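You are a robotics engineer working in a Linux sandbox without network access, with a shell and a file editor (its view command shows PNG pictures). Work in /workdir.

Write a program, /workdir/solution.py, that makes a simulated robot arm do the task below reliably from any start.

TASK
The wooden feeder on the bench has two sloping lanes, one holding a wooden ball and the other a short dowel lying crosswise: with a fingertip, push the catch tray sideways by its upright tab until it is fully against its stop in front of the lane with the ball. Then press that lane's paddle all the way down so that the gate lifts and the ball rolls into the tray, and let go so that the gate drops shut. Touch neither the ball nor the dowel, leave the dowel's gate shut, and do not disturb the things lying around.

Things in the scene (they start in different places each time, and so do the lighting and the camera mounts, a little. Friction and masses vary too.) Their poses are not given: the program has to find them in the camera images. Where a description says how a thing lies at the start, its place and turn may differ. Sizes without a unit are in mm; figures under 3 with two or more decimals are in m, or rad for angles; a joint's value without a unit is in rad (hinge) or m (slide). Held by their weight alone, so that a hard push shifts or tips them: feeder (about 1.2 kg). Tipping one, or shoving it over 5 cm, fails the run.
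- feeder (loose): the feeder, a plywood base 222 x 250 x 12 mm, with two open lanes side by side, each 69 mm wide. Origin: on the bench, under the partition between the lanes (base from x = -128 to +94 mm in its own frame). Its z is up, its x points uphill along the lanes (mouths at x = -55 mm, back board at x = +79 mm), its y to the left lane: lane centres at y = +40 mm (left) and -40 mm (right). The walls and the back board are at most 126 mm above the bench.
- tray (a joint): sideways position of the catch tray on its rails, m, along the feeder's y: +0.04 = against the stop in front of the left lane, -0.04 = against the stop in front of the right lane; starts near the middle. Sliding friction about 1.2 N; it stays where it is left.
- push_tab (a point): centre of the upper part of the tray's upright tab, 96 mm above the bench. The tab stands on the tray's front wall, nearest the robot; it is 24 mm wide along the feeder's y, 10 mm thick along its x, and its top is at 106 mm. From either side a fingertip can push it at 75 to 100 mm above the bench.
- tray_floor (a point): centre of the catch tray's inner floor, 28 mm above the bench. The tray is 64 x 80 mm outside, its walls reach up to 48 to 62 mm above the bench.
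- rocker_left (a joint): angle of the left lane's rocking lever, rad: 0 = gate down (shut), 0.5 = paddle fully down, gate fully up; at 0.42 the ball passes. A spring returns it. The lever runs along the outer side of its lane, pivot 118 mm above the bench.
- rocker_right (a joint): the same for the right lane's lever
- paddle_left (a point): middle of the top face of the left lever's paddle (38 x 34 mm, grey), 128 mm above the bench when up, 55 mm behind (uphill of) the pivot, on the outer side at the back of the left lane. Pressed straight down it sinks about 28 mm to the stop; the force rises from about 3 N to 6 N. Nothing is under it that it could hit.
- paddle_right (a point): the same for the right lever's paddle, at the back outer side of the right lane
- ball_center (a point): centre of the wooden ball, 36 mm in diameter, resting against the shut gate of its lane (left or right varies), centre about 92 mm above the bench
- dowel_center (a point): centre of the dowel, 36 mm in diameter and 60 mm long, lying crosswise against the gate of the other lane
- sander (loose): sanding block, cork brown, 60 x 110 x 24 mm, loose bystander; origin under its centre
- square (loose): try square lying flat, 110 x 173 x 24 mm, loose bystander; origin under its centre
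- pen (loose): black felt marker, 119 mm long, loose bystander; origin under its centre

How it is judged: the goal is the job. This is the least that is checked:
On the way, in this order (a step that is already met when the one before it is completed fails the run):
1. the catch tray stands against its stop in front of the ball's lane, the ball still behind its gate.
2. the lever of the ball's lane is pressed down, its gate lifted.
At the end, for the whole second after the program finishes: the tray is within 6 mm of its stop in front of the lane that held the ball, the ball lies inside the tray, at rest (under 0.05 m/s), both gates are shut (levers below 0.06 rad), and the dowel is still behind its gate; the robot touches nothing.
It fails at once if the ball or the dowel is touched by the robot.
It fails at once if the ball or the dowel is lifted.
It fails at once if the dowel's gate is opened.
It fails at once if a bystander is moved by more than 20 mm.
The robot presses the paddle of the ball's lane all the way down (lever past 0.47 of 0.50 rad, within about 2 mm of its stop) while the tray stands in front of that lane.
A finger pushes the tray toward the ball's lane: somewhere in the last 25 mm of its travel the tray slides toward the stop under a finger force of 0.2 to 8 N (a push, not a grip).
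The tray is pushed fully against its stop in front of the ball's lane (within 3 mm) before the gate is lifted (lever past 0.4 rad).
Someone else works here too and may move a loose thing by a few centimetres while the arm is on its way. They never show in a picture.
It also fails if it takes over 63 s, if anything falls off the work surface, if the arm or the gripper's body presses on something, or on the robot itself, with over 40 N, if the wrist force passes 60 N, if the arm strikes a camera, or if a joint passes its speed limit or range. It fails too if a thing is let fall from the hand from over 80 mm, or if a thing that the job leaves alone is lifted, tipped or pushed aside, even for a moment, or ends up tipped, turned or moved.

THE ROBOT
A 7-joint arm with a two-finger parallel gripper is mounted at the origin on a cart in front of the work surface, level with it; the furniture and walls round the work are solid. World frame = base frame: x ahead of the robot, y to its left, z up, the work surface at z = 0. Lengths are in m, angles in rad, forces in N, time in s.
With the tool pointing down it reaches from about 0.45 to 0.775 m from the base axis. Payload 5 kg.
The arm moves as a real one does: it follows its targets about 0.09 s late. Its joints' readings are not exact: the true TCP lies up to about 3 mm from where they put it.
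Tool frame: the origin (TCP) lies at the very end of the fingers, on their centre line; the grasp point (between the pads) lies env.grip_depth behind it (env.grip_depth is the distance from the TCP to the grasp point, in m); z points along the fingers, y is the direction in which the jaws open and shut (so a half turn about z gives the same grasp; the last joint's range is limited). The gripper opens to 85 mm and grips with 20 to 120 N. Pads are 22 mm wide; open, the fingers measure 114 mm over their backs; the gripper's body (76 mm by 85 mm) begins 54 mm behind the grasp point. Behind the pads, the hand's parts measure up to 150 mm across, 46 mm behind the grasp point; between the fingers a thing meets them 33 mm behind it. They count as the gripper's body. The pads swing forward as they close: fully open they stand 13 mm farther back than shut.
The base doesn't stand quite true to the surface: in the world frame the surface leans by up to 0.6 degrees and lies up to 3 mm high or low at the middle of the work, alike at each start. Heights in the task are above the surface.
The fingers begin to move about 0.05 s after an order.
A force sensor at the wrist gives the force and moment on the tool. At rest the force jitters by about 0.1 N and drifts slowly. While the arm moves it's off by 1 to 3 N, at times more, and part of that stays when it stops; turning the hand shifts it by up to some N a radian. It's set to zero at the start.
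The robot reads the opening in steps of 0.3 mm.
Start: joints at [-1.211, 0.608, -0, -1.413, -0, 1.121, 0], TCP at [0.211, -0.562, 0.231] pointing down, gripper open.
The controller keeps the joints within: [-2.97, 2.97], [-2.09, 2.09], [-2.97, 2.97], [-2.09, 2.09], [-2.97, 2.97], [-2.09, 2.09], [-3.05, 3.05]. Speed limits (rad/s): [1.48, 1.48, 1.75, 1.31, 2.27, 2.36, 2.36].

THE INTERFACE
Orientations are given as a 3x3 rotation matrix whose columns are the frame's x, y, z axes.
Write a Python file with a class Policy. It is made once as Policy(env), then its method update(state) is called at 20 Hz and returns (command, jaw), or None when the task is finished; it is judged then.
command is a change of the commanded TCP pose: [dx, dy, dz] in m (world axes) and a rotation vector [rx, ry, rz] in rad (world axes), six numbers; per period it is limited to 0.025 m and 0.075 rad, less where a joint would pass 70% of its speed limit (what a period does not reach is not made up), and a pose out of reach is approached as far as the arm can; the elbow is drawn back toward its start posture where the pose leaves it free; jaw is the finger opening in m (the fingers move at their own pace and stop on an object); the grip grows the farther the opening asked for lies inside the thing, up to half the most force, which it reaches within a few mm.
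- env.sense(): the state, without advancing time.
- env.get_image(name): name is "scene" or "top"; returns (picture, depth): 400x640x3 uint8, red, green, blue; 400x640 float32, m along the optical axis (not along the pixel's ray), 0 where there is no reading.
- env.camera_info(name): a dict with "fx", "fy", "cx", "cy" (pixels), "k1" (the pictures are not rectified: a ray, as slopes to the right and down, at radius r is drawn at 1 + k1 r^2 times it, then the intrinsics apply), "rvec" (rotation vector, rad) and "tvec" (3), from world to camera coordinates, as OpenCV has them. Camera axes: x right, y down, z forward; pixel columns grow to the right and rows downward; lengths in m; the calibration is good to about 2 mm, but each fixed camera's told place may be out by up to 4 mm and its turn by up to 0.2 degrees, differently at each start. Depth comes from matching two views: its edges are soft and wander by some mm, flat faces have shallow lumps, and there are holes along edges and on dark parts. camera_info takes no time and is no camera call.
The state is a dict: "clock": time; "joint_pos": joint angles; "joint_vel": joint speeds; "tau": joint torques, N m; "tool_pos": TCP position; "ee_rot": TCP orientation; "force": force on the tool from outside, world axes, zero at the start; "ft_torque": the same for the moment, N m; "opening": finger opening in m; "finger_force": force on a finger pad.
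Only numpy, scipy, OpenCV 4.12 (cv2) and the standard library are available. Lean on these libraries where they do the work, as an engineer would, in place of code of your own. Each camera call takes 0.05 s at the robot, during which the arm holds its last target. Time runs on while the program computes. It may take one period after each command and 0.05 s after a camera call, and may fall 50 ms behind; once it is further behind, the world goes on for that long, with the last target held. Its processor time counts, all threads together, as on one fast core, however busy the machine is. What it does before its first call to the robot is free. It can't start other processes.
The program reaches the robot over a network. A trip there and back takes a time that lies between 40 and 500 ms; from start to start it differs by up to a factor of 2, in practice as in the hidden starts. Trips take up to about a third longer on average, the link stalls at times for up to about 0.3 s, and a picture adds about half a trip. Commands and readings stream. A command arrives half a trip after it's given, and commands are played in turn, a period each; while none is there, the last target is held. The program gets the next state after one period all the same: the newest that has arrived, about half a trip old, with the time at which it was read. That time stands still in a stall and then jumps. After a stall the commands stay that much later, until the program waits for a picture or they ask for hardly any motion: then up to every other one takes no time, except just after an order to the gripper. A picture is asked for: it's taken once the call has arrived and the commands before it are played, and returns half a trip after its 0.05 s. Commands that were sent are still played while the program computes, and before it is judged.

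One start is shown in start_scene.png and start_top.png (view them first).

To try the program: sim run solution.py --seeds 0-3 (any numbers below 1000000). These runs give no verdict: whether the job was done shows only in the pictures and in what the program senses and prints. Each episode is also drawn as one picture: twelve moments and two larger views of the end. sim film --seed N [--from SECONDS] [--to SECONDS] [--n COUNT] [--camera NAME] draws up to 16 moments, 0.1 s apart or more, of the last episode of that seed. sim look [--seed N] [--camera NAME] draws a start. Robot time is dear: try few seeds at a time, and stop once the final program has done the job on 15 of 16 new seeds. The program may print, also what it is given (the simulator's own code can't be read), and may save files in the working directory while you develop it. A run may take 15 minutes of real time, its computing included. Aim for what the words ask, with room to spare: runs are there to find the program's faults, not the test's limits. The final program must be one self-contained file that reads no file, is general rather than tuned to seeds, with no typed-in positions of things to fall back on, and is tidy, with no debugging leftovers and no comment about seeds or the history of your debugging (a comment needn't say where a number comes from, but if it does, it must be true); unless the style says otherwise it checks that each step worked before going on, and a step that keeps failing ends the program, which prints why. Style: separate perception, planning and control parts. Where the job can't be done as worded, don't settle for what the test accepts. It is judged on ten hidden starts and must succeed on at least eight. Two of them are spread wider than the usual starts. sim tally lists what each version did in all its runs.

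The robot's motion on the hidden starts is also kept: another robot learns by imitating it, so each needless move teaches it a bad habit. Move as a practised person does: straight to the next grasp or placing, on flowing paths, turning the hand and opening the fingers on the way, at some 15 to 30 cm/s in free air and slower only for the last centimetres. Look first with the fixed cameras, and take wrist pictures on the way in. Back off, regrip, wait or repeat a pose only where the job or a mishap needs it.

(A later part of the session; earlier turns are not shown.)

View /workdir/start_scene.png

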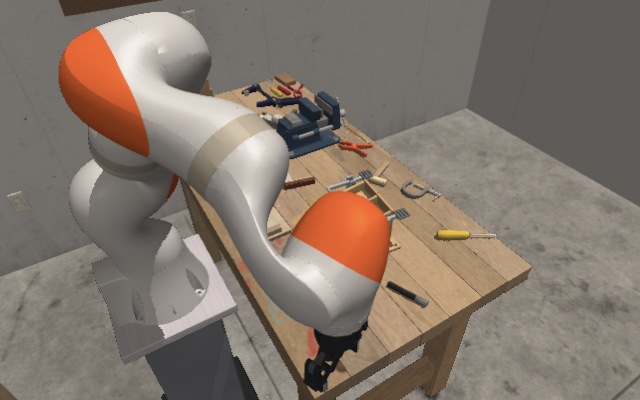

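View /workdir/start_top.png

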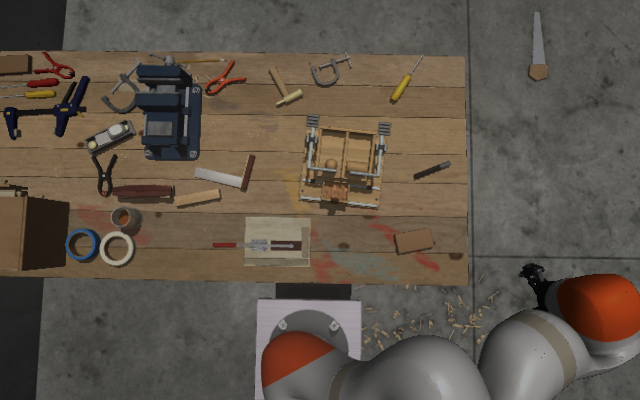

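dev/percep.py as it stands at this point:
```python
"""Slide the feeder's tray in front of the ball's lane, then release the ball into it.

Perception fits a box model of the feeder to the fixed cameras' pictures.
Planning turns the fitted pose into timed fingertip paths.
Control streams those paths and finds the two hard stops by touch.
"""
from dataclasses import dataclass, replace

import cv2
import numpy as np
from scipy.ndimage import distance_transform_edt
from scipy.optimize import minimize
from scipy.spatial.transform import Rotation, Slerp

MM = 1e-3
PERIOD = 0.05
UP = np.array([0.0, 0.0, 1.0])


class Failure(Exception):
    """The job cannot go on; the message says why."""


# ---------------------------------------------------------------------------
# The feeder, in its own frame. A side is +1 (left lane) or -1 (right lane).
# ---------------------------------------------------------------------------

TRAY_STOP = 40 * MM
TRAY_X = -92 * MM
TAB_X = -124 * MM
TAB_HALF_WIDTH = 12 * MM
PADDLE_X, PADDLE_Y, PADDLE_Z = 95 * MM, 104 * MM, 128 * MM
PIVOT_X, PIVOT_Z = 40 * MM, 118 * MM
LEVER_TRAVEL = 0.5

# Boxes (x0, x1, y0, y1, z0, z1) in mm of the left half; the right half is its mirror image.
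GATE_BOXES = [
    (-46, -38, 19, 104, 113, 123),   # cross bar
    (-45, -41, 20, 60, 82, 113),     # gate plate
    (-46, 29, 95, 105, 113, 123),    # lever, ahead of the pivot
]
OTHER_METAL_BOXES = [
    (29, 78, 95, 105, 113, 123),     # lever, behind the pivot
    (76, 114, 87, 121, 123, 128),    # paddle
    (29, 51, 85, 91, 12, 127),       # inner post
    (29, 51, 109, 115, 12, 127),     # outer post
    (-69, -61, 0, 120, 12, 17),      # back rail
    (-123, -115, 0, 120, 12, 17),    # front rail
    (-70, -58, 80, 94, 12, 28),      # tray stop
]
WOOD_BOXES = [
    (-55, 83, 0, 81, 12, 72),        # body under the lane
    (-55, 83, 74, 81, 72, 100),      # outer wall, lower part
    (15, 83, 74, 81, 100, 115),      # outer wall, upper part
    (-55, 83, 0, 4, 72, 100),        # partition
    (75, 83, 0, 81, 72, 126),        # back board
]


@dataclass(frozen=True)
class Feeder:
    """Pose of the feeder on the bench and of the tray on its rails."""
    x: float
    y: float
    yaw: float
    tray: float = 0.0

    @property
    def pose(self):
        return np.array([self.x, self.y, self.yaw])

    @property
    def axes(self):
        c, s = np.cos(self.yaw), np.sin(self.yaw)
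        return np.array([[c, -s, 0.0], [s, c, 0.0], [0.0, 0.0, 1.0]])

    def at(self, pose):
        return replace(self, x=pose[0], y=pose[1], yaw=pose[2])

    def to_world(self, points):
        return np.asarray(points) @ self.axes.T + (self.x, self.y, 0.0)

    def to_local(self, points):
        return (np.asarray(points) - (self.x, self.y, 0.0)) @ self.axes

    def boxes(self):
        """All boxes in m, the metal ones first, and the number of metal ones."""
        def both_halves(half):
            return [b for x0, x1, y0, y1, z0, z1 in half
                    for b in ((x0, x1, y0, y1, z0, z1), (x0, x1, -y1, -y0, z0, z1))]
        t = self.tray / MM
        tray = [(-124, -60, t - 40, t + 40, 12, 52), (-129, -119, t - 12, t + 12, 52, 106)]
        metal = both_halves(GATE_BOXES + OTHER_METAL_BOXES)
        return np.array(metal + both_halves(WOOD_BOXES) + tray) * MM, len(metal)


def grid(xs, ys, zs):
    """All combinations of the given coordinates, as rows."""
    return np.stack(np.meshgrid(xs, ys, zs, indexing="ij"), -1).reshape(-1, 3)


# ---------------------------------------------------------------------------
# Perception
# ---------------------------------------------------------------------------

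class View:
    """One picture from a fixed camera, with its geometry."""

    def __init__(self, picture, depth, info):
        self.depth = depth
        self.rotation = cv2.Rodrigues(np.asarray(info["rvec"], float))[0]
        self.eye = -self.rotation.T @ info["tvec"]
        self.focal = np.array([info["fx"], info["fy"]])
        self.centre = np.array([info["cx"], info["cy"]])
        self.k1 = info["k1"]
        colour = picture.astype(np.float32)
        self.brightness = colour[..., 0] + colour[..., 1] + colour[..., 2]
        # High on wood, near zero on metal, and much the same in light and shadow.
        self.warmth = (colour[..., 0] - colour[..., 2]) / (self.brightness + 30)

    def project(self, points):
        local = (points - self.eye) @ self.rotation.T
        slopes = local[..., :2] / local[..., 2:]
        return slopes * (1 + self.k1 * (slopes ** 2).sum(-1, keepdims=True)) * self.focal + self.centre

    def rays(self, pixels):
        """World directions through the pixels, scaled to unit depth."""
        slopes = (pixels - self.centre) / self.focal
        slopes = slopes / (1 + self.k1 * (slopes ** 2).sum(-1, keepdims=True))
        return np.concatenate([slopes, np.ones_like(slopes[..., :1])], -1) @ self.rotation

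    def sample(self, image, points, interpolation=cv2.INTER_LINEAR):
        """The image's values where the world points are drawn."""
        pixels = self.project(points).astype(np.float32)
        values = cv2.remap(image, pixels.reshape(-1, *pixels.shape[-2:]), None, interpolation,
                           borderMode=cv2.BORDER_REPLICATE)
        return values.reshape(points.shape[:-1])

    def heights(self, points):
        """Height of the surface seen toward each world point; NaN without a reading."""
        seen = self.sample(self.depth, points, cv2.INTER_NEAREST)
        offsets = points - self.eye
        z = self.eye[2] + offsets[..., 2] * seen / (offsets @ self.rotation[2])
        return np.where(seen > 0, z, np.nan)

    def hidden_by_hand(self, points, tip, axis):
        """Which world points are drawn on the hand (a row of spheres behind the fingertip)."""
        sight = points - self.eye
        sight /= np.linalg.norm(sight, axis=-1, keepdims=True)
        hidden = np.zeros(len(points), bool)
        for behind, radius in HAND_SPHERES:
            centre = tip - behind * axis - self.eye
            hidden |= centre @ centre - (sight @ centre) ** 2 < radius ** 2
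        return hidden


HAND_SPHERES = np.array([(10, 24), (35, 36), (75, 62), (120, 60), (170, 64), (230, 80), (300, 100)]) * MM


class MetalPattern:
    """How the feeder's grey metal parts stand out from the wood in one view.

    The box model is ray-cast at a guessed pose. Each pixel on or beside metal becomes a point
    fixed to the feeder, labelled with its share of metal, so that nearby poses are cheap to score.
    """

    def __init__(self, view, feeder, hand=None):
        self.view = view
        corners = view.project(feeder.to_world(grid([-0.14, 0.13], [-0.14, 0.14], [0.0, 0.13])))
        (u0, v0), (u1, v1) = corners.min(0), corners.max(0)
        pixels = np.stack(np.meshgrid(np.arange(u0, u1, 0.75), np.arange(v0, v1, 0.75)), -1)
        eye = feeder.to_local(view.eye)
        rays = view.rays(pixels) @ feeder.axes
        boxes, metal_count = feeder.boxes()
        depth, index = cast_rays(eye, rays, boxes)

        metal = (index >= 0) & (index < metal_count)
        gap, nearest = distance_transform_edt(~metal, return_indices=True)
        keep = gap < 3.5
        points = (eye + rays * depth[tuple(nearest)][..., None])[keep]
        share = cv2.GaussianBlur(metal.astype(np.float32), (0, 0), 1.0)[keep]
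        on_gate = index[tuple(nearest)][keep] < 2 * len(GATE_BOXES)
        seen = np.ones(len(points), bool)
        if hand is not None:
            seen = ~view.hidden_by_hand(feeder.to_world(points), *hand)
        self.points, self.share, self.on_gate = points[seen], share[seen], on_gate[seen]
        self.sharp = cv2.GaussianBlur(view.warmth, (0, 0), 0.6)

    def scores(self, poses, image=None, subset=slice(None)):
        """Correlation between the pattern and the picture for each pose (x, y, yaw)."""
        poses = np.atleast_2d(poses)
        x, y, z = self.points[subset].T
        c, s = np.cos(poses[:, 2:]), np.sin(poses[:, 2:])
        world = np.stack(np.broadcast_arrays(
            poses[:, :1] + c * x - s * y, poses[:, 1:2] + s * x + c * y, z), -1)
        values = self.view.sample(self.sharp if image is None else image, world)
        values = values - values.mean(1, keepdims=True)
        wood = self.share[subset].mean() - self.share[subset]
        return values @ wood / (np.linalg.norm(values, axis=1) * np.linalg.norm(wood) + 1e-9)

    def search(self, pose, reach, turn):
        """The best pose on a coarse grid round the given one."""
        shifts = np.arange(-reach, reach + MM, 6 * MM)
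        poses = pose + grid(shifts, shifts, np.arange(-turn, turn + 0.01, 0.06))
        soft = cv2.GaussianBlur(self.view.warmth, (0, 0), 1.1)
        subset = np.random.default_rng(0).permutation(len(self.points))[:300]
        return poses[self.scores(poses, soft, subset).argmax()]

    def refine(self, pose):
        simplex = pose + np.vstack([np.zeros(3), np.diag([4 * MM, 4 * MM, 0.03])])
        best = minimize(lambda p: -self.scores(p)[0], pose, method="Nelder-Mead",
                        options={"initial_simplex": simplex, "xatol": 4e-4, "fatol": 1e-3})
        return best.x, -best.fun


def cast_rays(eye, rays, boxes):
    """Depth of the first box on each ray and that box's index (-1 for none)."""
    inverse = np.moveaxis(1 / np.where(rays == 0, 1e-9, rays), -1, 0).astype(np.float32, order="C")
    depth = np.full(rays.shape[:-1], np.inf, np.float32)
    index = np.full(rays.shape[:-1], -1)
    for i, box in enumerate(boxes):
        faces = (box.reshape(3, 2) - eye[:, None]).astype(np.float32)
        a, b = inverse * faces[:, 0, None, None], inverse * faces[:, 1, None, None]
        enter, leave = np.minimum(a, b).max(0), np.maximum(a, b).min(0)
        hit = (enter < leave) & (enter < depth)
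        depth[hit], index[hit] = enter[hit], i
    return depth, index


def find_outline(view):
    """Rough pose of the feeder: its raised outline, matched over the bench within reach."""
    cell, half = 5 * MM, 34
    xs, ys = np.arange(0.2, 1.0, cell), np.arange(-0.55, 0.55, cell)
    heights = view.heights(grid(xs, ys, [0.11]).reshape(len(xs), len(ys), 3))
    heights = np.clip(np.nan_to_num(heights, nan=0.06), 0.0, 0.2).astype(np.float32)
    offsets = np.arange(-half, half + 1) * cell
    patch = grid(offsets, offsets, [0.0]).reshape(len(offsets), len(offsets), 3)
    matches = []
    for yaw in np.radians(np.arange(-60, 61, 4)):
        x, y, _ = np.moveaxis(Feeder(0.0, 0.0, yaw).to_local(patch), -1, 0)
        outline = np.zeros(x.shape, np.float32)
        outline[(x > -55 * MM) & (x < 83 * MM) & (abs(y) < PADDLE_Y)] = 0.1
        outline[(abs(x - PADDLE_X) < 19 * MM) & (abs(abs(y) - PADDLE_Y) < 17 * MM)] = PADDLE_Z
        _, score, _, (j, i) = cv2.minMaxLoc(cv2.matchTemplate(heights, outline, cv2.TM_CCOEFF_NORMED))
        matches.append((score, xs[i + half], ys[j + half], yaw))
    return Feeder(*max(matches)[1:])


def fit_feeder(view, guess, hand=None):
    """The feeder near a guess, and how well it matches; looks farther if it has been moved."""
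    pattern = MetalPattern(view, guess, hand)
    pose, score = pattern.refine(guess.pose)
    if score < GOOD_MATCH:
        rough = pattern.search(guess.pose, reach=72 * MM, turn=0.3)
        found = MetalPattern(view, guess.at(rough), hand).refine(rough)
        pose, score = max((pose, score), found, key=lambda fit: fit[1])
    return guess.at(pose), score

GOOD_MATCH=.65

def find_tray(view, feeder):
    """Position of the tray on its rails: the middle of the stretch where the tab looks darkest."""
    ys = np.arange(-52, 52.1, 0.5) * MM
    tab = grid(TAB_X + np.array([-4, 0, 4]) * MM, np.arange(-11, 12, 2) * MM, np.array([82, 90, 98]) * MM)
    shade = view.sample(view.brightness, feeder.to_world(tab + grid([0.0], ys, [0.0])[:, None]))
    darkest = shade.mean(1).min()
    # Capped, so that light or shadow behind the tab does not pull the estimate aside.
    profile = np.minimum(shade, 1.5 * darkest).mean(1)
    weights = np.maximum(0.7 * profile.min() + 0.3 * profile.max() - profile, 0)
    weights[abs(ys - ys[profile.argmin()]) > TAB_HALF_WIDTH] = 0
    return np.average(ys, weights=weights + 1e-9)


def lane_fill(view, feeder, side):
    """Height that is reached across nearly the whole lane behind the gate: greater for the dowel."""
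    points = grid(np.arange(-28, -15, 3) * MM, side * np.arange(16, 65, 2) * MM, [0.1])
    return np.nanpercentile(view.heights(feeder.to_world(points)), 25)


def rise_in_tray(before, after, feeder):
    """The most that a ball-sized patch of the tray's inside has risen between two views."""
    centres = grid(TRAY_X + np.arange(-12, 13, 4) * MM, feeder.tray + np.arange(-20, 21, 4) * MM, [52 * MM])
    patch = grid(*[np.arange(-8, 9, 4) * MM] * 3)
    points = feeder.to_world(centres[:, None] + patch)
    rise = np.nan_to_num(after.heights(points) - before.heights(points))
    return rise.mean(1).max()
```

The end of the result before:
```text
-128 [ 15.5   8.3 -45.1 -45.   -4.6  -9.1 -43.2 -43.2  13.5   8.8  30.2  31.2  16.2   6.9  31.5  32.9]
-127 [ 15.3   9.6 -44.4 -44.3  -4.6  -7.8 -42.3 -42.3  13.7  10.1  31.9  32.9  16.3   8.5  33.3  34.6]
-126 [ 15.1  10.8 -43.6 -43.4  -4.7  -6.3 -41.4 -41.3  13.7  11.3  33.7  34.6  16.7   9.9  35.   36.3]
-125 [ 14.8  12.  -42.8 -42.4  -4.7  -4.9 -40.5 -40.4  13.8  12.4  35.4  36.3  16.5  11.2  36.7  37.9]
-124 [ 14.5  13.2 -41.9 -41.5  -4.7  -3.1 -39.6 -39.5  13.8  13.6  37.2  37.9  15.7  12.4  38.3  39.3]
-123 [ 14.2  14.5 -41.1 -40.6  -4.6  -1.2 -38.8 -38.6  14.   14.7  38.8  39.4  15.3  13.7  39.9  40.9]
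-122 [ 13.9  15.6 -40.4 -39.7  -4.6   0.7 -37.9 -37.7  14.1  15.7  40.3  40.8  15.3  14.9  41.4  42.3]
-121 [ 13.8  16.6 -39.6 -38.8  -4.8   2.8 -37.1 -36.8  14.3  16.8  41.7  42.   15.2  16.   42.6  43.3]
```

```bash
cd /workdir; python3 - <<'E'
import pickle
log=pickle.load(open('data/r06.pkl','rb'))[0]
print([(round(s['opening'],4),round(s['finger_force'],1)) for t,s,c in log[::12]])
s=open('dev/percep.py').read()
s=s.replace('TAB_X = -124','TAB_X = -123').replace('(-129, -119, t','(-128, -118, t')
s=s.replace('GOOD_MATCH=.65\n','')
s=s.replace('''HAND_SPHERES = np.array([(10, 24), (35, 36), (75, 62), (120, 60), (170, 64), (230, 80), (300, 100)]) * MM


''','')
s=s.replace('''class View:
''','''GOOD_MATCH = 0.8         # correlation below which the feeder is sought farther afield
LEAST_MATCH = 0.6        # correlation below which a part counts as not seen
LANE_MARGIN = 8 * MM     # the dowel fills its lane at least this much higher than the ball
BALL_RISE = 10 * MM      # a ball raises the surface seen in the tray by more than this
MOVED = 13 * MM          # the two cameras disagree by less about a feeder that has stood still

# Spheres (distance behind the fingertip, radius) that cover the shut hand and the wrist.
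HAND_SPHERES = np.array([(10, 24), (35, 36), (75, 62), (120, 60), (170, 64), (230, 80), (300, 100)]) * MM


class View:
''')
s=s.replace('''        """Which world points are drawn on the hand (a row of spheres behind the fingertip)."""''','''        """Which world points are drawn on the hand, given its fingertip and the way it points."""''')
s=s.replace('''        seen = np.ones(len(points), bool)
        if hand is not None:
            seen = ~view.hidden_by_hand(feeder.to_world(points), *hand)
''','''        world = feeder.to_world(points)
        seen = ~view.hidden_by_hand(world, *hand)
''')
s=s.replace('hand=None','hand')
s=s.replace('''        world = feeder.to_world(points)
        seen = ~view.hidden_by_hand(world, *hand)
''','''        seen = ~view.hidden_by_hand(feeder.to_world(points), *hand)
''')
s=s.rstrip()+'''


def gates_shut(view, feeder, hand):
    pattern = MetalPattern(view, feeder, hand)
    gates = (pattern.on_gate & (side * pattern.points[:, 1] > 0) for side in (1, -1))
    return all(gate.any() and pattern.scores(feeder.pose, subset=gate)[0] > LEAST_MATCH for gate in gates)


class Perception:
    """Keeps track of the feeder: from above at the start, from the side once the arm is over it."""

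    def __init__(self, env):
        self.env = env
        self.feeder = None
        self.side = None               # the ball's lane
        self.scene_offset = None       # correction to the scene camera's poses
        self.view = None               # the newest view from the side
        self.empty_tray_view = None

    def look(self, camera):
        return View(*self.env.get_image(camera), self.env.camera_info(camera))

    def survey(self, hand):
        """Find the feeder, its tray and the ball's lane."""
        for _ in range(ATTEMPTS):
            view = self.look("top")
            feeder, score = fit_feeder(view, find_outline(view), hand)
            if score < LEAST_MATCH:
                continue
            excess = lane_fill(view, feeder, -1) - lane_fill(view, feeder, 1)
            if abs(excess) > LANE_MARGIN:
                self.feeder = replace(feeder, tray=find_tray(view, feeder))
                self.side = 1 if excess > 0 else -1
                return
        raise Failure("the top camera shows no feeder with one ball and one dowel")

    def track(self, hand):
        """Find the feeder again, in case it has been moved. Returns it as the scene camera sees it."""
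        for _ in range(ATTEMPTS):
            self.view = self.look("scene")
            seen, score = fit_feeder(self.view, self.feeder, hand)
            if score >= LEAST_MATCH:
                break
        else:
            raise Failure("the scene camera has lost the feeder")
        if self.scene_offset is None:
            # While the feeder has stood still, the mean of the two cameras is the best estimate.
            difference = self.feeder.pose - seen.pose
            still = np.hypot(*difference[:2]) < MOVED and abs(difference[2]) < 0.035
            self.scene_offset = difference * (0.5, 0.5, 0.0) if still else np.zeros(3)
        self.feeder = seen.at(seen.pose + self.scene_offset)
        return seen

    def tray_at_stop(self, hand):
        """Update the feeder and its tray; is the tray at the stop in front of the ball?"""
        self.feeder = replace(self.feeder, tray=self.side * TRAY_STOP)
        seen = self.track(hand)
        self.empty_tray_view = self.view
        tray = find_tray(self.view, seen)
        if self.side * tray > TRAY_STOP - 3 * MM:
            return True
        self.feeder = replace(self.feeder, tray=tray)
        return False

    def ball_in_tray(self):
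        seen = self.feeder.at(self.feeder.pose - self.scene_offset)
        return rise_in_tray(self.empty_tray_view, self.look("scene"), seen) > BALL_RISE

    def gates_shut(self, hand):
        seen = self.track(hand)
        return gates_shut(self.view, seen, hand)


# ---------------------------------------------------------------------------
# Planning
# ---------------------------------------------------------------------------

SHOULDER = np.array([0.0, 0.0, 0.36])
UPPER_ARM, FOREARM, WRIST_TO_TIP = 0.42, 0.40, 0.30
WRIST_RADII = (0.44, 0.75)     # distances from the base axis at which the elbow moves freely
ELBOW_RATE = 0.78              # rad/s, below the rate at which the controller cuts a command short
TRAVEL_SPEED = 0.3
ACCELERATION = 0.7

FINGER_HALF_THICKNESS = 12 * MM    # of the shut fingers, the way the jaws move
FINGER_HALF_WIDTH = 11 * MM
HOVER_Z = 155 * MM                 # clear of every part of the feeder
PUSH_Z = 91 * MM
PUSH_GAP = 15 * MM                 # between the tab and the finger coming down beside it
PUSH_SPEED = 0.035
PRESS_X, PRESS_Y = PADDLE_X + 7 * MM, PADDLE_Y + 2 * MM    # off centre, away from the back board


def hand_rotation(feeder, tip):
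    """Fingers down and jaws along the rails; leaning only if the tip is too near or too far."""
    radius = np.hypot(*tip[:2])
    lean = np.arcsin(np.clip((np.clip(radius, *WRIST_RADII) - radius) / WRIST_TO_TIP, -0.4, 0.4))
    return Rotation.from_euler("xyz", [np.pi, lean, feeder.yaw])


def rounded(waypoints, blends):
    """Closely spaced points on a polyline whose corners are rounded over the given lengths."""
    waypoints = np.array(waypoints)
    t = np.linspace(0, 1, 40)[:, None]
    pieces = [waypoints[:1]]
    for before, corner, after, blend in zip(waypoints, waypoints[1:], waypoints[2:], blends):
        a, b = (corner + (end - corner) * min(1.0, blend / (np.linalg.norm(end - corner) + 1e-9))
                for end in (pieces[-1][-1], after))
        pieces.append((1 - t) ** 2 * a + 2 * t * (1 - t) * corner + t ** 2 * b)
    points = np.vstack(pieces + [waypoints[-1:]])
    along = np.r_[0, np.cumsum(np.linalg.norm(np.diff(points, axis=0), axis=1))]
    even = np.linspace(0, along[-1], max(3, int(along[-1] / MM)))
    return np.column_stack([np.interp(even, along, column) for column in points.T])


def timed(points, start_rotation, end_rotation, speed=TRAVEL_SPEED, end_speed=0.0):
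    """One pose per period along evenly spaced points, within the speed and acceleration limits."""
    share = np.linspace(0, 1, len(points))
    turn = Slerp([0, 1], Rotation.concatenate([start_rotation, end_rotation]))
    step = np.linalg.norm(np.diff(points, axis=0), axis=1).mean() + 1e-9

    span = np.linalg.norm(points - WRIST_TO_TIP * turn(share).apply(UP) - SHOULDER, axis=1)
    elbow = np.arccos(np.clip((span ** 2 - UPPER_ARM ** 2 - FOREARM ** 2) / (2 * UPPER_ARM * FOREARM), -1, 1))
    curvature = np.linalg.norm(np.gradient(np.gradient(points, step, axis=0), step, axis=0), axis=1)
    speeds = np.minimum(ELBOW_RATE / (abs(np.gradient(elbow, step)) + 1e-9),
                        np.sqrt(ACCELERATION / (curvature + 1e-9))).clip(max=speed)
    speeds[0], speeds[-1] = 0.0, end_speed
    for order in (speeds, speeds[::-1]):
        for i in range(1, len(order)):
            order[i] = min(order[i], np.sqrt(order[i - 1] ** 2 + 2 * ACCELERATION * step))

    times = np.r_[0, np.cumsum(2 * step / (speeds[:-1] + speeds[1:]))]
    ticks = np.linspace(0, times[-1], int(np.ceil(times[-1] / PERIOD)) + 1)[1:]
    positions = np.column_stack([np.interp(ticks, times, column) for column in points.T])
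    return list(zip(positions, turn(np.interp(ticks, times, share))))


@dataclass(frozen=True)
class Push:
    """A straight push of the tab; distances are measured along the direction from the start."""
    start: np.ndarray
    direction: np.ndarray
    rotation: Rotation
    travel: float


def plan_push(feeder, side):
    y = feeder.tray - side * (TAB_HALF_WIDTH + FINGER_HALF_THICKNESS + PUSH_GAP)
    start = feeder.to_world((TAB_X, y, PUSH_Z))
    return Push(start, side * feeder.axes[:, 1], hand_rotation(feeder, start), TRAY_STOP - side * feeder.tray)


def above(point, z):
    return np.array([point[0], point[1], z])


def path_over_tab(tip, rotation, push):
    """Swing round the base to a stop above the start of the push."""
    goal = above(push.start, HOVER_Z)
    middle = (tip + goal) / 2
    middle[:2] *= (np.hypot(*tip[:2]) + np.hypot(*goal[:2])) / 2 / np.hypot(*middle[:2])
    return timed(rounded([tip, middle, goal], [np.inf]), rotation, push.rotation)


def path_beside_tab(tip, rotation, push):
    """Come down beside the tab and curve into the push."""
    blend = 5 * MM
    waypoints = [tip, above(push.start, HOVER_Z - 15 * MM), push.start, push.start + blend * push.direction]
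    return timed(rounded(waypoints, [20 * MM, blend]), rotation, push.rotation, 0.15, PUSH_SPEED)


def paddle_hover(feeder, side):
    tip = feeder.to_world((PRESS_X, side * PRESS_Y, HOVER_Z))
    return tip, hand_rotation(feeder, tip)


def path_over_paddle(tip, rotation, push, feeder, side):
    """Leave the tab, rise, and cross the feeder to a stop above the paddle."""
    clear = tip - 5 * MM * push.direction
    goal, goal_rotation = paddle_hover(feeder, side)
    waypoints = [tip, clear, above(clear, HOVER_Z + 15 * MM), goal]
    return timed(rounded(waypoints, [4 * MM, 45 * MM]), rotation, goal_rotation)


def path_onto_paddle(tip, rotation, feeder, side):
    """Line up with the paddle and arrive just over it at the pressing speed."""
    goal, goal_rotation = paddle_hover(feeder, side)
    waypoints = [tip, above(goal, PADDLE_Z + 18 * MM), above(goal, PADDLE_Z + 12 * MM)]
    return timed(rounded(waypoints, [6 * MM]), rotation, goal_rotation, 0.15, PRESS_SPEED)


def path_up(tip, rotation):
    return timed(rounded([tip, above(tip, HOVER_Z + 5 * MM)], []), rotation, rotation, 0.15)


def paddle_arc(depth):
    """How far the pressed spot has moved along the feeder's x once it has sunk by depth."""
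    arm, height = PRESS_X - FINGER_HALF_WIDTH - PIVOT_X, PADDLE_Z - PIVOT_Z
    return np.sqrt(arm ** 2 + height ** 2 - (height - max(depth, 0.0)) ** 2) - arm


# ---------------------------------------------------------------------------
# Control
# ---------------------------------------------------------------------------

JAW = 1 * MM               # shut, without the pads squeezing each other
BUMP_FORCE = 15.0          # a force this large in free air means that something was hit

PUSH_CREEP = 0.009
TRAY_FORCE_STEP = 0.5      # N; meeting the tab and meeting the stop each add more than this
PUSH_FORCE_LIMIT = 6.0

PRESS_CREEP = 0.005
PRESS_LEAD = 1.6 * MM      # how far the target may run ahead while creeping; this bounds the force
TOUCH_FORCE, STOP_FORCE = 2.0, 10.5
CREEP_DEPTH = 21 * MM      # the paddle's stop is sought slowly from this depth on
STOP_DEPTHS = (17 * MM, 36 * MM)


def slowing(remaining, speed, creep):
    """The speed from which to brake gently to a creep within the remaining distance."""
    return min(speed, np.sqrt(creep ** 2 + 2 * 0.15 * max(remaining - speed * PERIOD, 0.0)))


def find_first_contact(distances, forces):
    """Where along the push the force stepped up as the finger met the tab, or None."""
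    count = np.count_nonzero(distances < PUSH_GAP + 18 * MM)
    best, contact = 0.0, None
    for k in range(2, count - 2):
        step = forces[k:count].mean() - forces[:k].mean()
        evidence = step * np.sqrt(k * (count - k) / count)
        if step > TRAY_FORCE_STEP and evidence > best and abs(distances[k] - PUSH_GAP) < 13 * MM:
            best, contact = evidence, (distances[k - 1] + distances[k]) / 2
    return contact


class Arm:
    """Streams target poses. Each motion is a generator that yields one command per period."""

    def __init__(self, env):
        self.env = env
        self.state = env.sense()
        self.adopt_measured_pose()

    def adopt_measured_pose(self):
        self.tip = np.array(self.state["tool_pos"], float)
        self.rotation = Rotation.from_matrix(self.state["ee_rot"])

    @property
    def pose(self):
        return self.tip, self.rotation

    @property
    def hand(self):
        """The fingertip and the way the fingers point."""
        return self.tip, self.rotation.apply(UP)

    def command(self, tip, rotation=None):
        rotation = self.rotation if rotation is None else rotation
        change = np.r_[tip - self.tip, (rotation * self.rotation.inv()).as_rotvec()]
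        self.tip, self.rotation = tip, rotation
        return change, JAW

    def follow(self, poses):
        for pose in poses:
            yield self.command(*pose)

    def follow_in_free_air(self, poses):
        unloaded = self.state["force"]
        for pose in poses:
            if np.linalg.norm(self.state["force"] - unloaded) > BUMP_FORCE:
                yield self.command(np.array(self.state["tool_pos"], float))
                raise Failure("the hand ran into something")
            yield self.command(*pose)

    def make_up_for_clipping(self):
        """At a stop in free air: if the controller cut commands short, go on from where the arm is."""
        self.state = self.env.sense()
        for _ in range(20):
            if np.linalg.norm(self.state["tool_pos"] - self.tip) < 2.5 * MM:
                return
            yield self.command(self.tip)
            if np.abs(self.state["joint_vel"]).max() < 0.006:
                break
        self.adopt_measured_pose()

    def push_tray(self, push):
        """Push until the tray meets its stop.

        The feeder slides under little more force than the tray does, so the stop is only a small
        step in force. It is sought in a narrow window: first contact plus the tray's known travel.
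        """
        readings = {}
        while True:
            readings[self.state["clock"]] = ((self.state["tool_pos"] - push.start) @ push.direction,
                                             -self.state["force"] @ push.direction)
            distances, forces = np.array(list(readings.values())).T
            contact = find_first_contact(distances, forces)
            contact, window = (PUSH_GAP, 8 * MM) if contact is None else (contact, 2.5 * MM)
            near, far = contact + push.travel - window, contact + push.travel + window + 1.5 * MM

            sliding = forces[(distances > contact) & (distances <= near)]
            at_stop = (distances[-1] > near and len(sliding) > 2
                       and forces[-2:].mean() - np.median(sliding) > TRAY_FORCE_STEP)
            target = (self.tip - push.start) @ push.direction
            if at_stop or target >= far or forces[-1] - forces[0] > PUSH_FORCE_LIMIT:
                return
            speed = slowing(near - target, PUSH_SPEED, PUSH_CREEP)
            yield self.command(self.tip + speed * PERIOD * push.direction)

    def press_paddle(self, uphill):
        """Press along the paddle's arc and stay on its stop. Returns whether the stop was felt."""
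        start, unloaded = self.tip, self.state["force"][2]
        top, touched = PADDLE_Z + 6 * MM, False
        previous_z = self.state["tool_pos"][2]
        deadline = self.state["clock"] + 8.0
        while self.state["clock"] < deadline:
            z, force = self.state["tool_pos"][2], self.state["force"][2] - unloaded
            if not touched and force > TOUCH_FORCE and z < start[2]:
                top, touched = (z + previous_z) / 2, True
            previous_z = z
            if force > STOP_FORCE:
                yield self.command(above(self.tip, max(self.tip[2], z - 0.8 * MM)))
                return top - z > STOP_DEPTHS[0]
            if top - z > STOP_DEPTHS[not touched or 1]:
                break
            remaining = self.tip[2] - (top - CREEP_DEPTH)
            target = self.tip[2] - slowing(remaining, PRESS_SPEED, PRESS_CREEP) * PERIOD
            if remaining <= 0:
                target = min(self.tip[2], max(target, z - PRESS_LEAD))
            yield self.command(above(start + paddle_arc(top - target) * uphill, target))
        return False


# ---------------------------------------------------------------------------
# The job
# ---------------------------------------------------------------------------

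class Policy:
    def __init__(self, env):
        self.arm = Arm(env)
        self.eyes = Perception(env)
        self.commands = self.run()

    def update(self, state):
        self.arm.state = state
        return next(self.commands, None)

    def run(self):
        try:
            self.eyes.survey(self.arm.hand)
            yield from self.place_tray()
            yield from self.release_ball()
            if not any(self.eyes.gates_shut(self.arm.hand) for _ in range(ATTEMPTS)):
                raise Failure("a gate has not dropped shut")
            print("Done: the ball is in the tray and both gates are shut.")
        except Failure as failure:
            print(f"Stopped: {failure}.")
            if self.arm.tip[2] < HOVER_Z - MM:
                yield from self.arm.follow(path_up(*self.arm.pose))

    def place_tray(self):
        """Push the tray to its stop; ends above the paddle, from where the result is checked."""
        arm, eyes = self.arm, self.eyes
        for _ in range(ATTEMPTS):
            yield from arm.follow_in_free_air(path_over_tab(*arm.pose, plan_push(eyes.feeder, eyes.side)))
            eyes.track(arm.hand)
            yield from arm.make_up_for_clipping()
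            push = plan_push(eyes.feeder, eyes.side)
            yield from arm.follow_in_free_air(path_beside_tab(*arm.pose, push))
            yield from arm.push_tray(push)
            yield from arm.follow_in_free_air(path_over_paddle(*arm.pose, push, eyes.feeder, eyes.side))
            placed = eyes.tray_at_stop(arm.hand)
            yield from arm.make_up_for_clipping()
            if placed:
                return
            print("The tray is short of its stop.")
        raise Failure("the tray does not reach its stop")

    def release_ball(self):
        """Hold the paddle down until the ball is seen in the tray, then let go."""
        arm, eyes = self.arm, self.eyes
        pressed = False
        for attempt in range(ATTEMPTS):
            if attempt:
                eyes.track(arm.hand)
            yield from arm.follow_in_free_air(path_onto_paddle(*arm.pose, eyes.feeder, eyes.side))
            pressed = yield from arm.press_paddle(eyes.feeder.axes[:, 0])
            caught = pressed and any(eyes.ball_in_tray() for _ in range(ATTEMPTS))
            yield from arm.follow(path_up(*arm.pose))
            if caught:
                return
            print("The ball is not in the tray." if pressed else "The paddle's stop was not felt.")
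        raise Failure("the ball does not arrive in the tray" if pressed else "the paddle does not go down")
'''
s=s.replace("""            if top - z > STOP_DEPTHS[not touched or 1]:""","""            if top - z > (DEEPEST_STOP if touched else SHALLOWEST_STOP):""").replace("STOP_DEPTHS[0]","SHALLOWEST_STOP").replace("STOP_DEPTHS = (17 * MM, 36 * MM)","SHALLOWEST_STOP, DEEPEST_STOP = 17 * MM, 36 * MM")
s=s.replace("PUSH_SPEED = 0.035\n","PUSH_SPEED = 0.035\nPRESS_SPEED = 0.045\n").replace("PERIOD = 0.05\n","PERIOD = 0.05\nATTEMPTS = 3\n").replace("LEVER_TRAVEL = 0.5\n","")
s=s.replace("for before, corner, after, blend in zip(waypoints, waypoints[1:], waypoints[2:], blends)","for corner, after, blend in zip(waypoints[1:], waypoints[2:], blends)")
open('solution.py','w').write(s)
E
cat > dev/logwrap.py <<'E'

import pickle as _pk, time as _t
_P=Policy
class Policy(_P):
    def __init__(s,env):
        s.log=[];s.pics=[];s.ev=[]
        super().__init__(env)
        lk=s.eyes.look
        def look(c):
            im=env.get_image(c);ci=env.camera_info(c);s.pics.append((c,im,ci,s.arm.hand,len(s.log)));return View(*im,ci)
        s.eyes.look=look
        g=globals()
        def wrap(n,fmt):
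            f=g.setdefault('_o'+n,g[n])
            def w(*a,**k):
                r=f(*a,**k);s.ev.append(fmt(r));return r
            g[n]=w
        wrap('fit_feeder',lambda r:'fit(%.1f,%.1f,%.1f|%.2f)'%(r[0].x*1e3,r[0].y*1e3,r[0].yaw*57.3,r[1]))
        for n in('find_tray','lane_fill','rise_in_tray'): wrap(n,lambda r,n=n:'%s %.1f'%(n[:4],r*1e3))
    def update(s,st):
        r=super().update(st)
        g=s.commands;nm=[]
        while g is not None and hasattr(g,'gi_code'): nm.append(g.gi_code.co_name);g=g.gi_yieldfrom
        s.log.append((nm[-1],st,s.arm.tip.copy(),s.eyes.feeder))
        if r is None:
            k='%d_%d'%(s.log[0][3].x*1e3,s.log[0][3].y*1e3)
            print(k,'side',s.eyes.side,' '.join(s.ev))
            _pk.dump((s.log,s.pics,s.eyes.side),open('/workdir/data/s_%s.pkl'%k,'wb'))
        return r
E
cat > dev/run.sh <<'E'
cd /workdir; cat solution.py dev/logwrap.py > dev/logged.py; sim run dev/logged.py --seeds $1
E
cat > dev/show.py <<'E'
import sys;sys.path.insert(0,'/workdir')
from solution import *
import pickle,glob,itertools
np.set_printoptions(precision=1,suppress=True,linewidth=200)
for k in sys.argv[1:]:
    log,pics,sd=pickle.load(open('data/s_%s.pkl'%k,'rb'));print(k,sd)
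    for n,g in itertools.groupby(log,key=lambda l:l[0]):
        g=list(g);F=g[0][3];print('>',n,len(g),'t=%.2f'%g[-1][1]['clock'],'maxF %.1f'%max(np.linalg.norm(l[1]['force']) for l in g))
        i=log.index(g[-1]) if 0 else [j for j,l in enumerate(log) if l is g[-1]][0];g=g+log[i+1:i+8]
        if n=='push_tray':print(' '.join('%.1f:%.1f'%(sd*F.to_local(l[1]['tool_pos'])[1]*1e3,-sd*(l[1]['force']@F.axes)[1]) for l in g))
        if n=='press_paddle':print(' '.join('%.1f:%.1f/%.1f'%(l[1]['tool_pos'][2]*1e3,l[1]['force'][2],(l[1]['force']@F.axes)[0]) for l in g))
E
sh dev/run.sh 0-3
```

```text
[(0.0855, 0.0), (0.0162, 0.0), (0.0, 0.0), (0.0, 0.0), (0.0, 0.0), (0.0, 0.0), (0.0, 0.0), (0.0, 0.0), (-0.0, 0.5), (-0.0, 0.7), (-0.0, 0.6), (-0.0, 0.6), (-0.0, 1.7), (0.0, 0.0), (0.0, 0.0), (0.0, 0.0), (0.0, 0.0), (0.0, 0.0), (-0.0, 3.3), (-0.0, 4.6), (-0.0, 10.7), (-0.0, 6.6), (0.0, 0.0)]
seed 0: ran (13.27 s, 0.05 s of it while the program computed)
  peaks (forces smoothed over 0.04 s; joint_speed as a share of its limit): {'wrist_N': 18.29, 'joint_speed': 0.58}
  printed:
    Done: the ball is in the tray and both gates are shut.
    601_16 side 1 fit(601.5,16.4,6.3|0.91) lane 100.5 lane 78.7 find 14.0 fit(600.2,20.6,6.8|0.92) fit(600.2,21.8,6.4|0.92) find 40.4 rise 19.6 fit(597.8,20.5,7.2|0.92)
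seed 1: ran (13.62 s, 0.05 s of it while the program computed)
  peaks (forces smoothed over 0.04 s; joint_speed as a share of its limit): {'wrist_N': 18.31, 'joint_speed': 0.59}
  printed:
    Done: the ball is in the tray and both gates are shut.
    571_6 side -1 fit(571.6,6.8,10.3|0.94) lane 88.7 lane 109.8 find -4.6 fit(577.2,5.4,10.6|0.93) fit(577.2,4.9,11.0|0.92) find -38.5 rise 16.2 fit(574.5,5.5,10.1|0.92)
seed 2: ran (13.14 s)
  peaks (forces smoothed over 0.04 s; joint_speed as a share of its limit): {'wrist_N': 18.01, 'joint_speed': 0.58}
  printed:
    Done: the ball is in the tray and both gates are shut.
    585_-47 side -1 fit(585.5,-47.6,6.1|0.92) lane 81.1 lane 100.4 find 14.2 fit(581.4,-41.3,6.4|0.93) fit(581.5,-41.9,6.9|0.93) find -41.8 rise 23.3 fit(579.9,-41.3,6.4|0.93)
seed 3: ran (12.32 s)
  peaks (forces smoothed over 0.04 s; joint_speed as a share of its limit): {'wrist_N': 19.38, 'joint_speed': 0.59}
  printed:
    Done: the ball is in the tray and both gates are shut.
    530_-132 side 1 fit(530.4,-132.7,4.9|0.92) lane 117.4 lane 91.2 find 15.3 fit(530.4,-128.2,5.1|0.96) fit(530.3,-127.7,4.5|0.94) find 40.7 rise 20.5 fit(527.8,-128.7,5.4|0.94)
seed 0 drawn, picture: /workdir/pics/film_14_0.png
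seed 1 drawn, picture: /workdir/pics/film_14_1.png
seed 2 drawn, picture: /workdir/pics/film_14_2.png
seed 3 drawn, picture: /workdir/pics/film_14_3.png
4 run
```

```bash
cd /workdir; python3 dev/show.py 601_16 571_6 585_-47 530_-132; sim tally
```

View /workdir/pics/film_14_1.png

```text
version 1, dev/cap.py: 6 runs, on seeds 0-5; peak wrist force 0 N, highest fall 0 mm, largest shift of a thing to be left alone 0 mm
version 2, dev/proto.py: 4 runs, on seeds 0-3; peak wrist force 42 N, highest fall 20 mm, largest shift of a thing to be left alone 0 mm
version 3, dev/logged.py: 4 runs, on seeds 0-3; peak wrist force 19 N, highest fall 18 mm, largest shift of a thing to be left alone 0 mm
The program as it stands hasn't run.
Traceback (most recent call last):
  File "/workdir/dev/show.py", line 6, in <module>
    log,pics,sd=pickle.load(open('data/s_%s.pkl'%k,'rb'));print(k,sd)
                ~~~~~~~~~~~^^^^^^^^^^^^^^^^^^^^^^^^^^^^^^
ModuleNotFoundError: No module named 'program'
```

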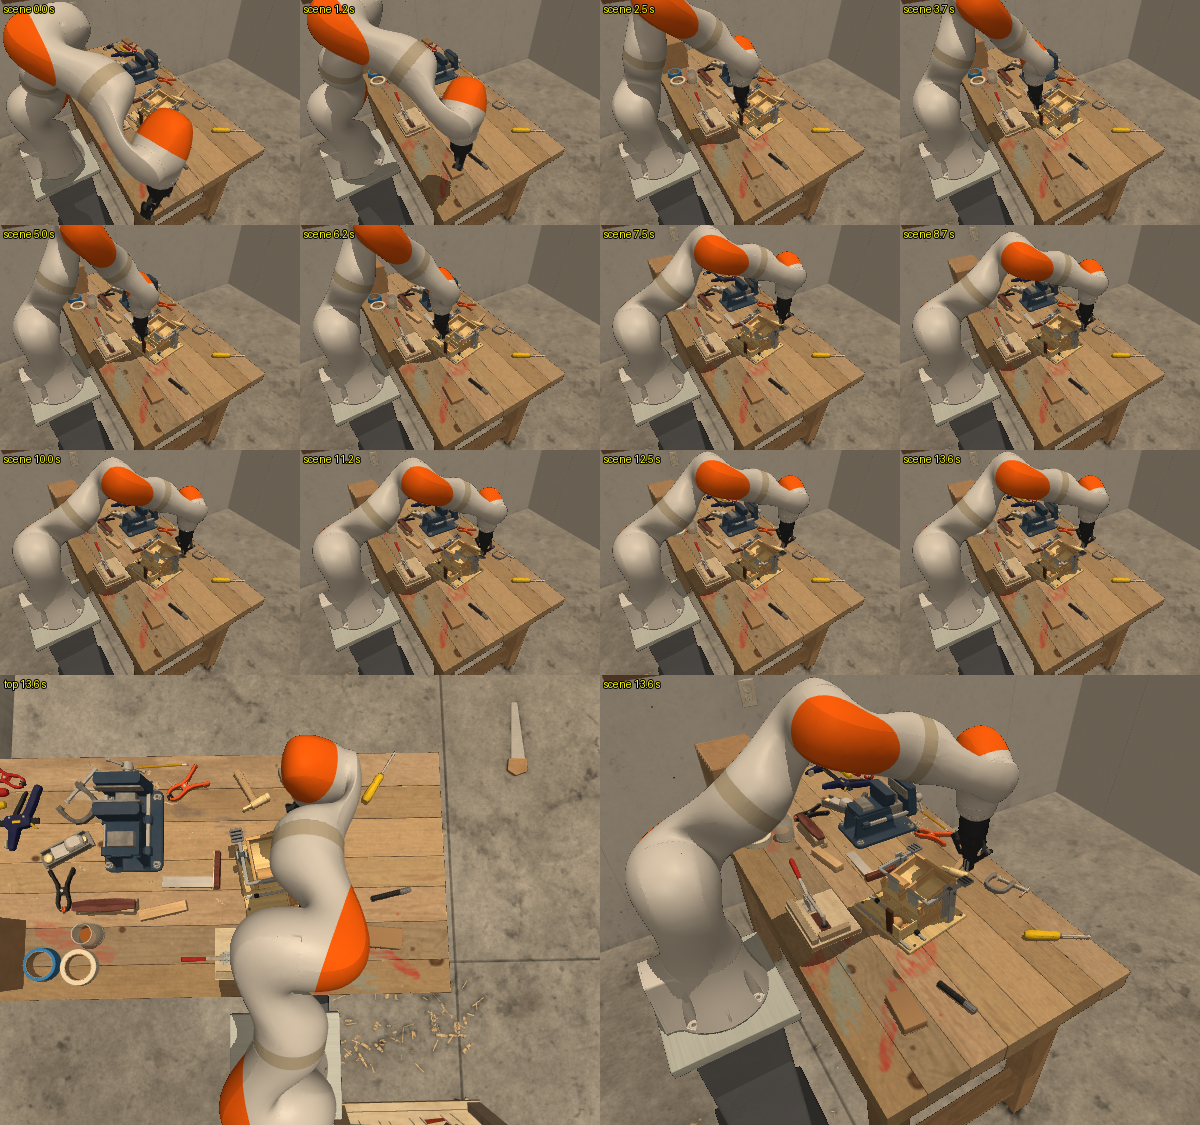

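```bash
cd /workdir; sed -i 's/^import pickle,glob,itertools/import pickle,glob,itertools,solution;sys.modules["program"]=solution/' dev/show.py; python3 dev/show.py 601_16 571_6 585_-47 530_-132
```

```text
601_16 1
> follow_in_free_air 64 t=3.62 maxF 3.1
> push_tray 28 t=5.03 maxF 2.7
-25.0:0.5 -24.8:0.8 -24.0:1.5 -22.4:1.2 -20.4:0.4 -18.5:0.3 -16.7:0.6 -15.0:0.1 -13.3:2.1 -11.6:2.4 -9.8:2.1 -8.1:2.3 -6.3:2.1 -4.6:1.9 -2.8:1.6 -1.1:1.8 0.7:1.4 2.4:1.5 3.9:1.8 5.7:1.9 6.9:1.6 7.7:1.5 8.3:2.0 8.7:1.7 9.2:2.0 9.6:1.9 10.1:2.0 10.5:1.7 11.0:3.4 11.4:2.6 11.8:3.1 12.3:2.8 12.4:1.7 11.7:-0.4 10.2:0.1
> follow_in_free_air 42 t=7.37 maxF 3.6
> press_paddle 67 t=10.72 maxF 13.4
153.9:0.9/-1.9 151.6:1.2/-1.6 148.0:0.7/-1.0 144.0:-0.8/-1.0 140.7:-0.7/-1.3 138.1:-0.8/-1.5 135.8:-0.2/-1.1 133.6:0.1/-1.5 131.4:3.0/-1.6 129.2:3.9/-1.2 127.0:4.2/-0.8 124.8:4.0/-0.3 122.6:4.2/0.1 120.3:4.2/0.6 118.3:4.3/1.0 116.5:4.1/1.3 115.2:4.1/1.7 114.3:3.8/2.1 113.8:4.1/2.1 113.5:4.1/1.9 113.3:4.3/1.9 113.0:4.4/1.9 112.8:4.1/2.0 112.6:4.2/1.9 112.3:4.2/1.9 112.0:4.1/2.1 111.8:4.5/2.4 111.6:4.2/2.1 111.3:3.9/2.1 111.1:4.1/1.9 110.8:4.4/1.6 110.6:4.6/1.7 110.3:4.5/2.1 110.1:4.2/2.0 109.9:4.2/2.1 109.6:4.4/2.3 109.4:4.3/2.3 109.2:4.4/2.4 108.9:4.2/2.4 108.6:4.2/2.8 108.4:4.3/2.7 108.2:4.4/2.5 108.0:4.2/2.5 107.7:4.5/2.8 107.5:4.5/2.6 107.2:4.4/2.3 107.0:4.2/2.5 106.7:4.5/2.1 106.5:4.2/2.8 106.2:4.2/2.7 106.0:4.4/2.5 105.8:4.5/2.7 105.6:4.4/2.8 105.3:4.6/2.6 105.0:4.5/3.2 104.8:4.7/2.2 104.6:4.5/2.6 104.3:4.3/2.9 104.1:4.5/2.3 103.9:4.5/2.7 103.6:4.7/2.9 103.4:4.7/3.1 103.2:4.4/3.0 102.9:5.7/2.5 102.8:8.5/3.1 102.6:10.7/3.3 102.5:13.0/3.2 102.4:15.2/3.0 102.5:11.9/5.1 102.5:12.0/4.9 102.5:12.1/4.9 102.7:8.5/3.9 103.3:3.1/2.6 105.2:2.3/2.0
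> follow 13 t=11.62 maxF 15.5
> run 1 t=11.67 maxF 2.2
571_6 -1
> follow_in_free_air 66 t=3.73 maxF 3.4
> push_tray 38 t=5.62 maxF 3.0
-34.4:1.3 -34.2:1.3 -33.5:2.2 -31.9:1.4 -29.8:1.1 -27.9:1.2 -26.1:1.3 -24.4:0.9 -22.6:1.0 -20.8:0.9 -19.1:1.1 -17.4:1.1 -15.6:2.3 -13.9:1.9 -12.2:2.3 -10.4:2.5 -8.7:2.3 -6.9:2.2 -5.2:1.9 -3.4:2.3 -1.7:2.5 0.1:2.7 1.8:2.5 3.6:2.5 5.3:2.0 7.1:2.2 8.8:2.7 10.6:2.2 12.2:2.1 13.6:2.3 14.4:2.0 15.1:2.2 15.6:2.3 16.0:2.3 16.4:2.5 16.9:2.1 17.3:2.3 17.8:2.5 18.3:3.5 18.6:3.9 19.1:4.0 19.5:3.4 19.7:2.2 19.0:0.3 17.3:1.1
> follow_in_free_air 42 t=7.97 maxF 4.2
> press_paddle 63 t=11.12 maxF 13.8
153.9:1.6/0.3 151.6:1.2/0.1 148.0:1.1/0.6 144.0:-0.6/0.7 140.7:-1.2/0.7 138.1:-0.4/0.1 135.8:0.0/-0.1 133.6:0.6/-0.1 131.4:4.0/0.2 129.2:3.4/0.5 127.0:4.1/0.3 124.8:3.9/1.1 122.6:4.0/1.6 120.4:4.2/1.4 118.3:4.0/1.9 116.5:4.3/2.7 115.2:4.3/2.4 114.3:4.2/2.4 113.8:4.2/2.3 113.6:4.5/2.5 113.3:4.3/2.5 113.1:4.4/2.5 112.8:4.6/2.6 112.6:4.5/2.5 112.3:4.7/2.9 112.1:4.6/3.1 111.8:4.5/2.9 111.6:4.8/2.9 111.3:4.6/2.8 111.1:4.7/3.0 110.8:4.8/2.9 110.6:4.8/3.2 110.3:4.8/3.1 110.1:4.6/3.3 109.9:4.7/3.5 109.6:5.0/3.6 109.4:4.8/3.5 109.1:4.7/3.5 108.9:4.6/3.3 108.6:4.5/3.5 108.4:4.4/3.7 108.1:4.4/3.9 107.9:4.5/3.9 107.7:5.0/4.0 107.4:4.5/4.4 107.2:4.5/4.5 106.9:4.6/4.5 106.7:4.5/4.3 106.5:4.4/4.6 106.2:4.4/4.7 106.0:4.7/4.8 105.8:4.2/4.9 105.5:4.4/5.3 105.3:4.6/5.0 105.0:4.4/5.0 104.8:4.3/4.9 104.6:4.4/5.0 104.3:4.3/4.9 104.1:4.3/5.4 103.9:5.9/5.1 103.7:8.4/5.2 103.6:10.5/5.2 103.5:12.8/5.2 103.3:15.0/5.4 103.5:12.2/6.8 103.5:12.1/6.9 103.5:12.1/7.0 103.7:8.9/5.8 104.4:2.9/4.5 106.6:2.0/4.3
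> follow 12 t=11.96 maxF 16.0
> run 1 t=12.01 maxF 1.4
585_-47 -1
> follow_in_free_air 64 t=3.46 maxF 2.4
> push_tray 53 t=6.11 maxF 3.0
-53.1:0.7 -52.3:1.0 -50.6:0.6 -48.7:0.1 -46.8:0.3 -45.0:0.6 -43.2:0.9 -41.4:0.1 -39.7:0.6 -38.0:0.4 -36.2:1.8 -34.5:1.6 -32.8:1.8 -31.0:1.9 -29.3:2.0 -27.5:1.6 -25.8:1.6 -24.0:1.6 -22.3:1.7 -20.5:2.1 -18.8:2.2 -17.0:1.8 -15.3:1.3 -13.5:1.8 -11.8:1.3 -10.0:1.7 -8.3:2.3 -6.5:1.7 -4.8:1.6 -3.0:1.7 -1.3:1.4 0.5:1.8 2.2:1.1 4.0:1.6 5.7:1.4 7.5:1.8 9.2:2.1 10.8:1.6 12.0:1.9 12.8:1.4 13.4:1.6 13.9:1.9 14.4:1.6 14.8:1.7 15.3:1.5 15.7:1.6 16.2:1.6 16.6:1.3 17.0:1.5 17.5:1.8 18.0:1.7 18.4:1.4 18.8:2.2 19.2:4.0 19.7:3.6 20.1:3.1 20.3:2.5 19.6:-0.5 18.0:-0.1 16.6:1.1
> follow_in_free_air 43 t=8.43 maxF 4.4
> press_paddle 47 t=10.78 maxF 13.4
151.6:1.5/0.6 148.0:0.6/0.7 144.0:-1.4/0.2 140.7:-0.8/0.1 138.1:0.1/0.3 135.8:-0.7/0.6 133.6:0.1/-0.1 131.4:3.3/-0.3 129.2:3.4/0.0 127.0:3.5/0.1 124.8:4.1/0.7 122.5:4.0/0.6 120.3:4.5/0.1 118.1:4.5/-0.4 115.8:4.5/-1.4 113.7:4.0/-1.8 112.0:4.8/-2.5 110.6:5.1/-2.3 109.8:5.3/-2.7 109.3:5.7/-2.7 109.1:5.7/-2.4 108.9:5.7/-3.0 108.6:5.8/-3.0 108.3:6.0/-2.9 108.1:6.1/-2.9 107.8:5.7/-2.8 107.6:6.0/-2.8 107.3:5.9/-2.4 107.1:5.8/-2.9 106.9:6.1/-3.0 106.6:6.2/-2.7 106.3:6.2/-2.2 106.1:6.0/-2.8 105.9:6.4/-2.7 105.6:6.2/-2.7 105.4:5.8/-2.4 105.1:5.9/-2.5 104.9:6.0/-2.5 104.6:6.4/-2.9 104.4:6.2/-2.1 104.1:6.0/-2.5 103.9:6.1/-2.6 103.6:6.3/-2.4 103.4:6.6/-2.6 103.1:7.5/-2.0 103.0:10.5/-2.5 102.8:13.1/-2.9 102.7:15.5/-3.2 102.7:15.0/-2.6 102.7:14.9/-2.7 102.9:11.3/-1.4 103.6:3.7/2.1 105.5:2.4/4.6 109.0:2.1/4.2
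> follow 13 t=11.59 maxF 15.8
> run 1 t=11.64 maxF 0.7
530_-132 1
> follow_in_free_air 53 t=2.99 maxF 2.4
> push_tray 34 t=4.69 maxF 2.3
-23.6:0.8 -23.4:0.5 -22.4:0.7 -20.6:0.3 -18.7:0.5 -16.9:0.3 -15.1:0.7 -13.4:0.5 -11.6:0.2 -9.9:1.7 -8.2:0.9 -6.5:1.5 -4.7:1.7 -3.0:1.2 -1.2:1.3 0.5:1.3 2.3:1.5 4.0:1.2 5.8:1.0 7.4:1.3 8.7:1.4 9.6:0.9 10.1:1.4 10.6:1.1 11.1:1.3 11.5:1.4 11.9:1.5 12.4:1.6 12.8:1.5 13.3:1.3 13.7:1.1 14.2:1.5 14.7:1.2 15.1:2.1 15.5:2.2 16.0:2.1 16.4:1.9 16.8:1.6 16.9:0.2 15.9:-0.8 14.4:0.1
> follow_in_free_air 39 t=6.87 maxF 2.6
> press_paddle 60 t=9.87 maxF 12.4
153.6:1.0/-0.0 151.1:1.0/-0.0 147.3:0.5/0.3 143.4:-0.3/-0.1 140.2:-1.0/0.2 137.7:-0.6/-0.5 135.4:-0.6/-0.2 133.2:-0.3/-0.3 131.0:3.0/-1.0 128.8:3.7/0.1 126.6:3.5/0.5 124.4:4.2/1.5 122.2:3.7/2.2 120.0:3.8/2.3 117.9:4.1/2.6 116.1:4.2/2.8 114.8:3.9/3.0 113.9:3.9/3.5 113.4:4.2/3.4 113.1:4.2/3.4 112.9:4.1/3.2 112.6:4.3/3.6 112.4:4.4/3.3 112.1:4.3/3.7 111.9:4.3/3.3 111.6:4.0/3.4 111.4:4.1/3.4 111.1:4.3/3.3 110.9:4.3/3.1 110.6:4.4/3.2 110.4:4.1/3.4 110.1:4.4/3.6 109.9:4.4/3.8 109.6:4.1/3.7 109.4:4.2/3.0 109.1:4.5/3.6 108.9:4.2/3.4 108.6:4.2/3.7 108.4:4.2/3.6 108.1:4.0/3.5 107.9:4.3/3.7 107.6:4.1/4.0 107.4:4.3/3.6 107.1:4.2/3.9 106.9:4.1/4.1 106.6:4.5/4.0 106.4:4.4/3.1 106.1:4.4/3.6 105.9:4.3/3.7 105.6:4.5/3.7 105.4:4.5/3.3 105.1:4.5/3.7 104.9:4.4/3.9 104.6:4.8/4.1 104.4:4.6/3.8 104.1:4.7/4.0 103.9:4.6/4.2 103.6:6.3/4.2 103.5:9.0/4.3 103.3:11.8/3.7 103.2:14.6/3.8 103.2:13.1/5.2 103.2:13.1/5.6 103.2:12.9/5.5 103.5:7.6/4.9 104.5:2.6/3.6 107.0:1.4/2.8
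> follow 12 t=10.69 maxF 15.1
> run 1 t=10.74 maxF 0.5
```

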